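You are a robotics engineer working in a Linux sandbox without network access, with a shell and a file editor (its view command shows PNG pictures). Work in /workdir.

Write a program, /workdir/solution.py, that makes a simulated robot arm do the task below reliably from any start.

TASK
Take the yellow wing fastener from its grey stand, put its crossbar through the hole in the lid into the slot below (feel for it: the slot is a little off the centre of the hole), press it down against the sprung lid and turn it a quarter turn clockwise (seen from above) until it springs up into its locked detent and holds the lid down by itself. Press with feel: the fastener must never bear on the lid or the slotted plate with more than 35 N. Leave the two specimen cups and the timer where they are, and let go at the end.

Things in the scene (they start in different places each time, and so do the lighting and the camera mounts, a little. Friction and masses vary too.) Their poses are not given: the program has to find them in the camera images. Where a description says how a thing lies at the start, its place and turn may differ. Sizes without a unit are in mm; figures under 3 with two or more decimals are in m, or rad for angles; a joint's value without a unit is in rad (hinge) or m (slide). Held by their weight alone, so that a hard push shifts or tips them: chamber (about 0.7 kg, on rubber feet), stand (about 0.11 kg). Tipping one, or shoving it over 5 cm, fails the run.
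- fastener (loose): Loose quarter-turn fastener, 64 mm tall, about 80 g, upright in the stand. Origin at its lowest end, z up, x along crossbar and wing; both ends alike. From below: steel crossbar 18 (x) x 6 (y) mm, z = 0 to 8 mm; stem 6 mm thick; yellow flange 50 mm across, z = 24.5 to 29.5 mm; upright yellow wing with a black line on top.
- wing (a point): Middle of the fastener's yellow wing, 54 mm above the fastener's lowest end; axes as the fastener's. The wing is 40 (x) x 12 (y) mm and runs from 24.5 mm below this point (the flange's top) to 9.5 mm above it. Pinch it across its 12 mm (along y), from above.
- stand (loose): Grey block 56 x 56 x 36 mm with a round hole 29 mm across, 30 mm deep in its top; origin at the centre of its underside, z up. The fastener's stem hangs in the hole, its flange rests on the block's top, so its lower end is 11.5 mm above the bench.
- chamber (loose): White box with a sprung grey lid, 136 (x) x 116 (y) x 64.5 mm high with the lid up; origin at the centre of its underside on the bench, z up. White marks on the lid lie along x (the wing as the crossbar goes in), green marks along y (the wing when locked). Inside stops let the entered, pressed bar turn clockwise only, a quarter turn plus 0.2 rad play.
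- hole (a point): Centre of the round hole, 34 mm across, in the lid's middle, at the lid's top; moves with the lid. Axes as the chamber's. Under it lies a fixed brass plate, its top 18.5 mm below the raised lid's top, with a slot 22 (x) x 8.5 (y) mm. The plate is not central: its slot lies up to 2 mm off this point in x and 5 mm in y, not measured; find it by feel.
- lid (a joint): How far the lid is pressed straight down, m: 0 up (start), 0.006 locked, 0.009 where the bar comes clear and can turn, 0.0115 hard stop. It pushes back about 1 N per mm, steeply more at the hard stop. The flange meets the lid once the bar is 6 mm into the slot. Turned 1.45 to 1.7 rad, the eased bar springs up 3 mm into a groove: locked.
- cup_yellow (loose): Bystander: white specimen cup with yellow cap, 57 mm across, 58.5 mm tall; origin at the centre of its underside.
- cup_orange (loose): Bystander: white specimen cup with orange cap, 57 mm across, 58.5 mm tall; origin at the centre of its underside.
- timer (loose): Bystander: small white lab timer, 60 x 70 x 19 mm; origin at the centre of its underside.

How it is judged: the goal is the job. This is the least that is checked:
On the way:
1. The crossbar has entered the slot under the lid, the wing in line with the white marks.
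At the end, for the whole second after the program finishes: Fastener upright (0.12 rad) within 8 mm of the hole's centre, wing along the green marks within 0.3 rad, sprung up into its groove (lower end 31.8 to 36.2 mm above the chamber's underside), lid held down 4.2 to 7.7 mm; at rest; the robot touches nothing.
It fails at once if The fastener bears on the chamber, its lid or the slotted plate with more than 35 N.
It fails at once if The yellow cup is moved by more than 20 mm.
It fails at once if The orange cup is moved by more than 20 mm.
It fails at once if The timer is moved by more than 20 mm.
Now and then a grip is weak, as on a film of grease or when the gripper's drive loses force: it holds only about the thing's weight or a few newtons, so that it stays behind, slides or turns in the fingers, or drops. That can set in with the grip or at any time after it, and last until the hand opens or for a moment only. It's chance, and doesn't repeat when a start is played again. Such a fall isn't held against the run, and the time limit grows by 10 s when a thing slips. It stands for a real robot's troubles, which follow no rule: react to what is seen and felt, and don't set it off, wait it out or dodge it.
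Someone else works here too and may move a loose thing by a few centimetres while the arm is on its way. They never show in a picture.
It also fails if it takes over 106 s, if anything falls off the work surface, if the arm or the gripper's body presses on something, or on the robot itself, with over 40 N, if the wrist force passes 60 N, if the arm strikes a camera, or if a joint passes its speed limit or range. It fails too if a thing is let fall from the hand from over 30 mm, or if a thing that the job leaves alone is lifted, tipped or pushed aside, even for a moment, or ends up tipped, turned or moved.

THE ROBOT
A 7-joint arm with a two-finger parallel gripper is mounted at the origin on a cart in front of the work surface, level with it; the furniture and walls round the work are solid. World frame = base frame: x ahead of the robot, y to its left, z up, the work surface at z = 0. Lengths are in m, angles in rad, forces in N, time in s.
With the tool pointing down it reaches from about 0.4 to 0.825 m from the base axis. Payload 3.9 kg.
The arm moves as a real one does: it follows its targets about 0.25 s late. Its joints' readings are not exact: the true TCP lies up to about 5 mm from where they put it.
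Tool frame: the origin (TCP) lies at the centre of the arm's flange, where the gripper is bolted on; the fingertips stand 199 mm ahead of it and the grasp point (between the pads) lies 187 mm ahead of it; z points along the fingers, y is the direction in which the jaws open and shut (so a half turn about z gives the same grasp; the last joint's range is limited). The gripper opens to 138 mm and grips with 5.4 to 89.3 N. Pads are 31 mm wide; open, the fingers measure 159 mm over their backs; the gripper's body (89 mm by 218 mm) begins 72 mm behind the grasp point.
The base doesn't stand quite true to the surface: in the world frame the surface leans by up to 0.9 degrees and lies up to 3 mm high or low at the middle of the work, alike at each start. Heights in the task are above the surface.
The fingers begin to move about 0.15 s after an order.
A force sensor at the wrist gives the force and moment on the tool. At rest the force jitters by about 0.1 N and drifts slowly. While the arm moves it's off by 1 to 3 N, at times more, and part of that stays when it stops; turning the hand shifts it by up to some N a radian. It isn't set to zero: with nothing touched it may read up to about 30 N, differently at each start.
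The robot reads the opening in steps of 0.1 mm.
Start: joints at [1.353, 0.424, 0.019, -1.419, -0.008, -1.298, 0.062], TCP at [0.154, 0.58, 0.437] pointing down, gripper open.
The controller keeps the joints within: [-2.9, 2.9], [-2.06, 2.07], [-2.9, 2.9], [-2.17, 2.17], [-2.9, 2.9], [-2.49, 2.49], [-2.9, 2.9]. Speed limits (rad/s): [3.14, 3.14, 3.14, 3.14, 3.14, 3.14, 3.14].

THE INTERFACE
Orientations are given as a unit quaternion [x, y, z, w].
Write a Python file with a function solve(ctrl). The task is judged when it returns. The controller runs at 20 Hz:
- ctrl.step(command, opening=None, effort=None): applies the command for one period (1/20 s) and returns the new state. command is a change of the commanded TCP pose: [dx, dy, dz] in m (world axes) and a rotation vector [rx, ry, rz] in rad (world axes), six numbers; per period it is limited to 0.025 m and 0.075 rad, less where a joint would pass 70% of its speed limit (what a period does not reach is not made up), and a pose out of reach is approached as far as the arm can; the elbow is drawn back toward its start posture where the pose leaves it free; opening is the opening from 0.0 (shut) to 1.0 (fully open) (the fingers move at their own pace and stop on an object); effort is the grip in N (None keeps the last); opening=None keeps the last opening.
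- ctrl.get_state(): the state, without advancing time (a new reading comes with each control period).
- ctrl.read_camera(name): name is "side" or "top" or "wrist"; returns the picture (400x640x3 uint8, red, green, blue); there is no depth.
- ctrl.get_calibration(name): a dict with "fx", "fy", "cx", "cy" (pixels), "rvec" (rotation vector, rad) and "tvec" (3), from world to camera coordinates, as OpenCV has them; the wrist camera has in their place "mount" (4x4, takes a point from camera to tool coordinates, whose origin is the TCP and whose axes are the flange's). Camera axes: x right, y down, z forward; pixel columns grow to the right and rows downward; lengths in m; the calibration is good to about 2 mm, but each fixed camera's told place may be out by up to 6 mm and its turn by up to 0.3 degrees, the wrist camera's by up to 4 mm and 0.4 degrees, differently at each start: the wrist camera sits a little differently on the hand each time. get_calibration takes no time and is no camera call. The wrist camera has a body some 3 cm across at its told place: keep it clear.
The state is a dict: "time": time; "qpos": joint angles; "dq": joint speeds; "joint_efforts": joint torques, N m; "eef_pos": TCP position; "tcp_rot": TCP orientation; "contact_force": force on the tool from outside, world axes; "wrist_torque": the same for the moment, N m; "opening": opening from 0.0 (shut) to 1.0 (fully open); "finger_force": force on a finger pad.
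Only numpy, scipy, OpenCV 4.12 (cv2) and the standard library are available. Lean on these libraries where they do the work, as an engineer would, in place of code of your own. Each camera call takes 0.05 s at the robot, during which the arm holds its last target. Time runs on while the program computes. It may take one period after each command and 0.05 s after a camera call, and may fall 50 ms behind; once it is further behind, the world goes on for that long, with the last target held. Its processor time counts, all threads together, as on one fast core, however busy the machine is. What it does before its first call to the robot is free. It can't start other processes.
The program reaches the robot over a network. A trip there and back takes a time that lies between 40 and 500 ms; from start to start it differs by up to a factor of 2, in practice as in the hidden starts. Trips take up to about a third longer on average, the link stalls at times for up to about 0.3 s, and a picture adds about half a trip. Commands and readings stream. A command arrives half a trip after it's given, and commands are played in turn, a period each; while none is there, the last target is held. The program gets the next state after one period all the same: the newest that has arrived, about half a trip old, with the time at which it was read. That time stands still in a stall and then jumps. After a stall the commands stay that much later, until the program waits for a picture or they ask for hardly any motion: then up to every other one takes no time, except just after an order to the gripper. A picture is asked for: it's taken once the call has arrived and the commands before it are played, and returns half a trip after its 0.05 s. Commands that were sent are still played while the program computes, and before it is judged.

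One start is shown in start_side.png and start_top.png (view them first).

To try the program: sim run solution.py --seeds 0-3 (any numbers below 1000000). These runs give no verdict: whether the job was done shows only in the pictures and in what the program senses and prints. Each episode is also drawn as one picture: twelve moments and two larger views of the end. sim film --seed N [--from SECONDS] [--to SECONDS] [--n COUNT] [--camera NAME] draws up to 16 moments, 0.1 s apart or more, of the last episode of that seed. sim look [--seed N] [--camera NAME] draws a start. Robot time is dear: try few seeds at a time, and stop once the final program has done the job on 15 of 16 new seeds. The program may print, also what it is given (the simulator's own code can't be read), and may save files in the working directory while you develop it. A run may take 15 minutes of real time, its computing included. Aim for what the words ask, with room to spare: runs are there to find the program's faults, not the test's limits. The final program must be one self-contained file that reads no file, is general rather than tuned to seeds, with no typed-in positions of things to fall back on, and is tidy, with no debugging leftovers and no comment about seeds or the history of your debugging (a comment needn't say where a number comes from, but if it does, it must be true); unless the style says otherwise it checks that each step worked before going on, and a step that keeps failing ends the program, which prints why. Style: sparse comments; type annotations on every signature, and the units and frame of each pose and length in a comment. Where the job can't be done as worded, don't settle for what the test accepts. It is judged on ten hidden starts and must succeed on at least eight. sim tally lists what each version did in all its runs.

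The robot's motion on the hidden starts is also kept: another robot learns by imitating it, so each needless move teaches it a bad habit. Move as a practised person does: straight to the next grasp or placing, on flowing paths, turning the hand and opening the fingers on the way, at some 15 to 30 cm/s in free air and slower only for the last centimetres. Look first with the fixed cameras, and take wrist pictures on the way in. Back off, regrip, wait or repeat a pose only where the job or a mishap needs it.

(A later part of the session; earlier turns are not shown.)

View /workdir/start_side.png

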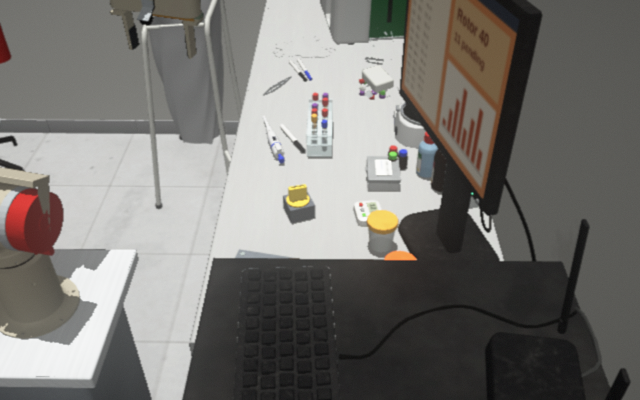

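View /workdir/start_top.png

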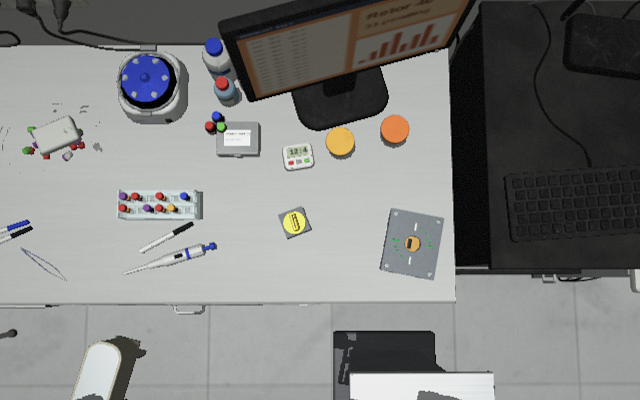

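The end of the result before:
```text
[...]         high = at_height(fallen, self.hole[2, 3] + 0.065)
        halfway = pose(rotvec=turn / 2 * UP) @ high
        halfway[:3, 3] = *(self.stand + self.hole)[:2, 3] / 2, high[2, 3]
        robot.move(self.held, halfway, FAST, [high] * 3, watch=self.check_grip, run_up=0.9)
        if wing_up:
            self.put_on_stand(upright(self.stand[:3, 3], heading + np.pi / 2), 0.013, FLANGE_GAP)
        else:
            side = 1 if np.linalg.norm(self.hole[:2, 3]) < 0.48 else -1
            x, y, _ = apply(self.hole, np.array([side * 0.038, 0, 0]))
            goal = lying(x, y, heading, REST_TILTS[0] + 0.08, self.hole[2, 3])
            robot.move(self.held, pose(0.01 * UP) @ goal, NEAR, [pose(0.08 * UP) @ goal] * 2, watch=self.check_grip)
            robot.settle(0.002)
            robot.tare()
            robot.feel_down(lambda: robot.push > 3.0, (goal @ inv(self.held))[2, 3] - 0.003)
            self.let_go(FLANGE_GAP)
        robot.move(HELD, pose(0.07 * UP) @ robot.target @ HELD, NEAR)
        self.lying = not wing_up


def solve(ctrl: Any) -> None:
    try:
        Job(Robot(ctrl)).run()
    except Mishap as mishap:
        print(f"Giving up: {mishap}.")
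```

```bash
cd /workdir && cat dev/rec.py dev/drop.py; sim run dev/rec.py --seeds 14 2>&1 | tail -30; sim run dev/rec.py --seeds 18 2>&1 | tail -30
```

```text
import sys,pickle,time,os,numpy as np,traceback
sys.path.insert(0,'/workdir')
import solution as S
np.set_printoptions(precision=1,suppress=True,linewidth=160)
def sh(t): return None if t is None else (np.r_[t[:3,3],S.Rotation.from_matrix(t[:3,:3]).as_rotvec()] if t.ndim==2 else t)*1e3
class C:
    def __init__(s,c): s.c=c;s.log=[];s.pics=[];s.rb=None
    def get_state(s): return s.c.get_state()
    def get_calibration(s,n): return s.c.get_calibration(n)
    def read_camera(s,n):
        b=dict(s.c.get_state());im=s.c.read_camera(n);s.pics.append((n,im,b,dict(s.c.get_state())));return im
    def step(s,cmd,o=None,e=None):
        st=s.c.step(cmd,o,e);s.log.append((dict(st),np.array(cmd),o));return st
ORIG={}
def solve(ctrl,patch=None):
    c=C(ctrl);ev=[];cal={n:ctrl.get_calibration(n) for n in('top','side','wrist')}
    def wrap(name):
        f=ORIG.setdefault(name,getattr(S.Job,name))
        def g(self,*a,**k):
            t0=self.robot.state['time']
            try: return f(self,*a,**k)
            finally:
                r=self.robot;x=''
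                if name=='look_at_fastener': x=(sh(self.fastener),'was',sh(self.stand)[[0,1,5]],'mount',None if r.mount is None else sh(r.mount@S.inv(r.wrist['mount'])))
                if name in('grip','carry'): x=('held',sh(S.inv(self.grasp)@self.held),'room %.0f'%(1e3*(self.hole[1,3]-self.bench_end)),'hole',sh(self.hole)[[0,1,2,5] if name=='grip' else slice(6)],'slot',sh(self.slot)[:2])
                if name in('press','turn'): x='depth %.1f push %.1f'%(self.depth()*1e3,r.push)
                print(' %s %.1f-%.1f'%(name,t0,r.state['time']),*([x] if isinstance(x,str) else x));ev.append((name,t0,r.state['time']))
        setattr(S.Job,name,g)
    for n in('look_at_fastener','grip','carry','press','insert','turn','recover','right_fallen','pull_clear','grip_flange','put_on_stand','find_fallen'):
        if hasattr(S.Job,n): wrap(n)
    if patch: patch(S,c)
    try: S.solve(c)
    except BaseException: traceback.print_exc(file=sys.stdout,limit=-3)
    fn='/workdir/dev/r/%d.pkl'%(time.time()*10%1e7);print(' log',fn)
    pickle.dump((cal,c.log,c.pics,ev),open(fn,'wb'))
import sys;sys.path.insert(0,'/workdir/dev')
import rec,numpy as np
def patch(S,c):
    k={'n':0};og=rec.ORIG.setdefault('cg',S.Job.check_grip)
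    def cg(self):
        r=self.robot
        if k['n']<4:
            d=np.linalg.norm((r.target@self.held-self.stand)[:2,3]);frac=.25+.6*(self.stand[0,3]*1e4%1)
            if d>frac*np.linalg.norm((self.hole-self.stand)[:2,3]):
                r.step(r.target,.016 if k['n']<3 else 0.);k['n']+=1
        og(self)
    S.Job.check_grip=cg
def solve(ctrl): rec.solve(ctrl,patch)
  printed:
     look_at_fastener 0.2-3.7 [579.7 319.3  12.9   2.4   5.  257.4] was [579.  321.8 261.8] mount [ 0.6 -1.5  1.4 -2.2  3.  -0.7]
     grip 3.7-5.6 held [ 0.   0.5 -0.1  0.   0.   0. ] room 93 hole [577.9  18.9  64.5 256.3] slot [0. 0.]
     carry 5.6-8.8 held [ 0.3  0.2 -0.8 -0.4 -0.2  8.2] room 93 hole [579.2  17.2  70.1  -0.7   3.  259.7] slot [0.4 3.9]
     insert 8.8-12.0 
     press 12.0-14.2 depth 17.5 push 13.3
     turn 14.2-16.6 depth 17.4 push 11.9
     look_at_fastener 17.0-19.9 [ 578.5   18.8   37.6    5.3   16.1 2370.1] was [579.7 319.3 257.4] mount [ 0.6 -1.5  1.4 -2.2  3.  -0.7]
    The lid is held down 8.2 mm, the wing is +0.54 rad off the green marks.
     grip 19.9-22.1 held [-0.8 -0.   0.6  0.   0.   0. ] room 92 hole [578.9  16.2  70.1 257.2] slot [0.4 3.9]
     press 22.1-22.3 depth 14.1 push 2.2
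    Mishap at 22.3 s: the grip is weak.
     recover 22.3-22.9 
     look_at_fastener 22.9-24.7 [ 577.9   18.9   36.8    7.4   15.9 2370.9] was [579.7 319.3 257.4] mount [ 0.6 -1.5  1.4 -2.2  3.  -0.7]
    The lid is held down 8.8 mm, the wing is +0.54 rad off the green marks.
     grip 24.7-26.6 held [ 0.1  0.  -0.1  0.   0.   0. ] room 92 hole [578.7  16.3  70.1 257.9] slot [0.4 3.9]
     press 26.6-28.5 depth 17.3 push 3.0
    Mishap at 28.5 s: the grip is weak.
     recover 28.5-28.9 
     look_at_fastener 28.9-30.5 [ 576.1   18.4   37.6    6.8   16.7 2377.8] was [579.7 319.3 257.4] mount [ 0.6 -1.5  1.4 -2.2  3.  -0.7]
    The lid is held down 8.4 mm, the wing is +0.55 rad off the green marks.
     grip 30.5-32.4 held [ 0.2  0.  -0.1  0.   0.   0. ] room 92 hole [578.8  16.2  70.1 257.6] slot [0.4 3.9]
     press 32.4-34.9 depth 17.5 push 13.3
     turn 34.9-37.3 depth 15.0 push 7.6
     look_at_fastener 37.7-39.1 [ 576.9   18.3   38.8    3.2   10.1 1828.3] was [579.7 319.3 257.4] mount [ 0.6 -1.5  1.4 -2.2  3.  -0.7]
    The lid is held down 6.1 mm, the wing is -0.00 rad off the green marks.
    The fastener is locked.
     log /workdir/dev/r/2205206.pkl
seed 14 drawn, picture: /workdir/pics/film_31_14.png
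1 run
seed 18: ran (19.56 s, 0.05 s of it while the program computed)
  peaks (forces smoothed over 0.04 s; joint_speed as a share of its limit): {'wrist_N': 15.24, 'joint_speed': 0.35}; upsets: ['chamber was moved 35 mm at 6.9 s']
  printed:
     look_at_fastener 0.2-3.6 [592.2 296.   14.4 -11.7   5.5  12.2] was [590.2 290.6   0. ] mount [ 1.6 -1.3  3.2 -3.8  2.2 -3.8]
     grip 3.6-5.4 held [ 0.1 -0.   0.6  0.   0.   0. ] room 114 hole [ 568.3   40.1   64.5 -289.6] slot [0. 0.]
     carry 5.4-8.2 held [-0.8 -0.2  0.  -0.8  0.4  0.6] room 128 hole [ 598.    53.9   69.5   -4.9    1.4 -288.1] slot [1.8 4.3]
     insert 8.2-11.4 
     press 11.4-13.8 depth 17.5 push 13.1
     turn 13.8-16.5 depth 14.2 push 7.1
     look_at_fastener 16.9-18.2 [  600.8    55.9    39.5   -16.5    -3.4 -1849.1] was [592.2 296.   12.2] mount [ 1.6 -1.3  3.2 -3.8  2.2 -3.8]
    The lid is held down 6.1 mm, the wing is +0.01 rad off the green marks.
    The fastener is locked.
     log /workdir/dev/r/2205748.pkl
seed 18 drawn, picture: /workdir/pics/film_32_18.png
1 run
```

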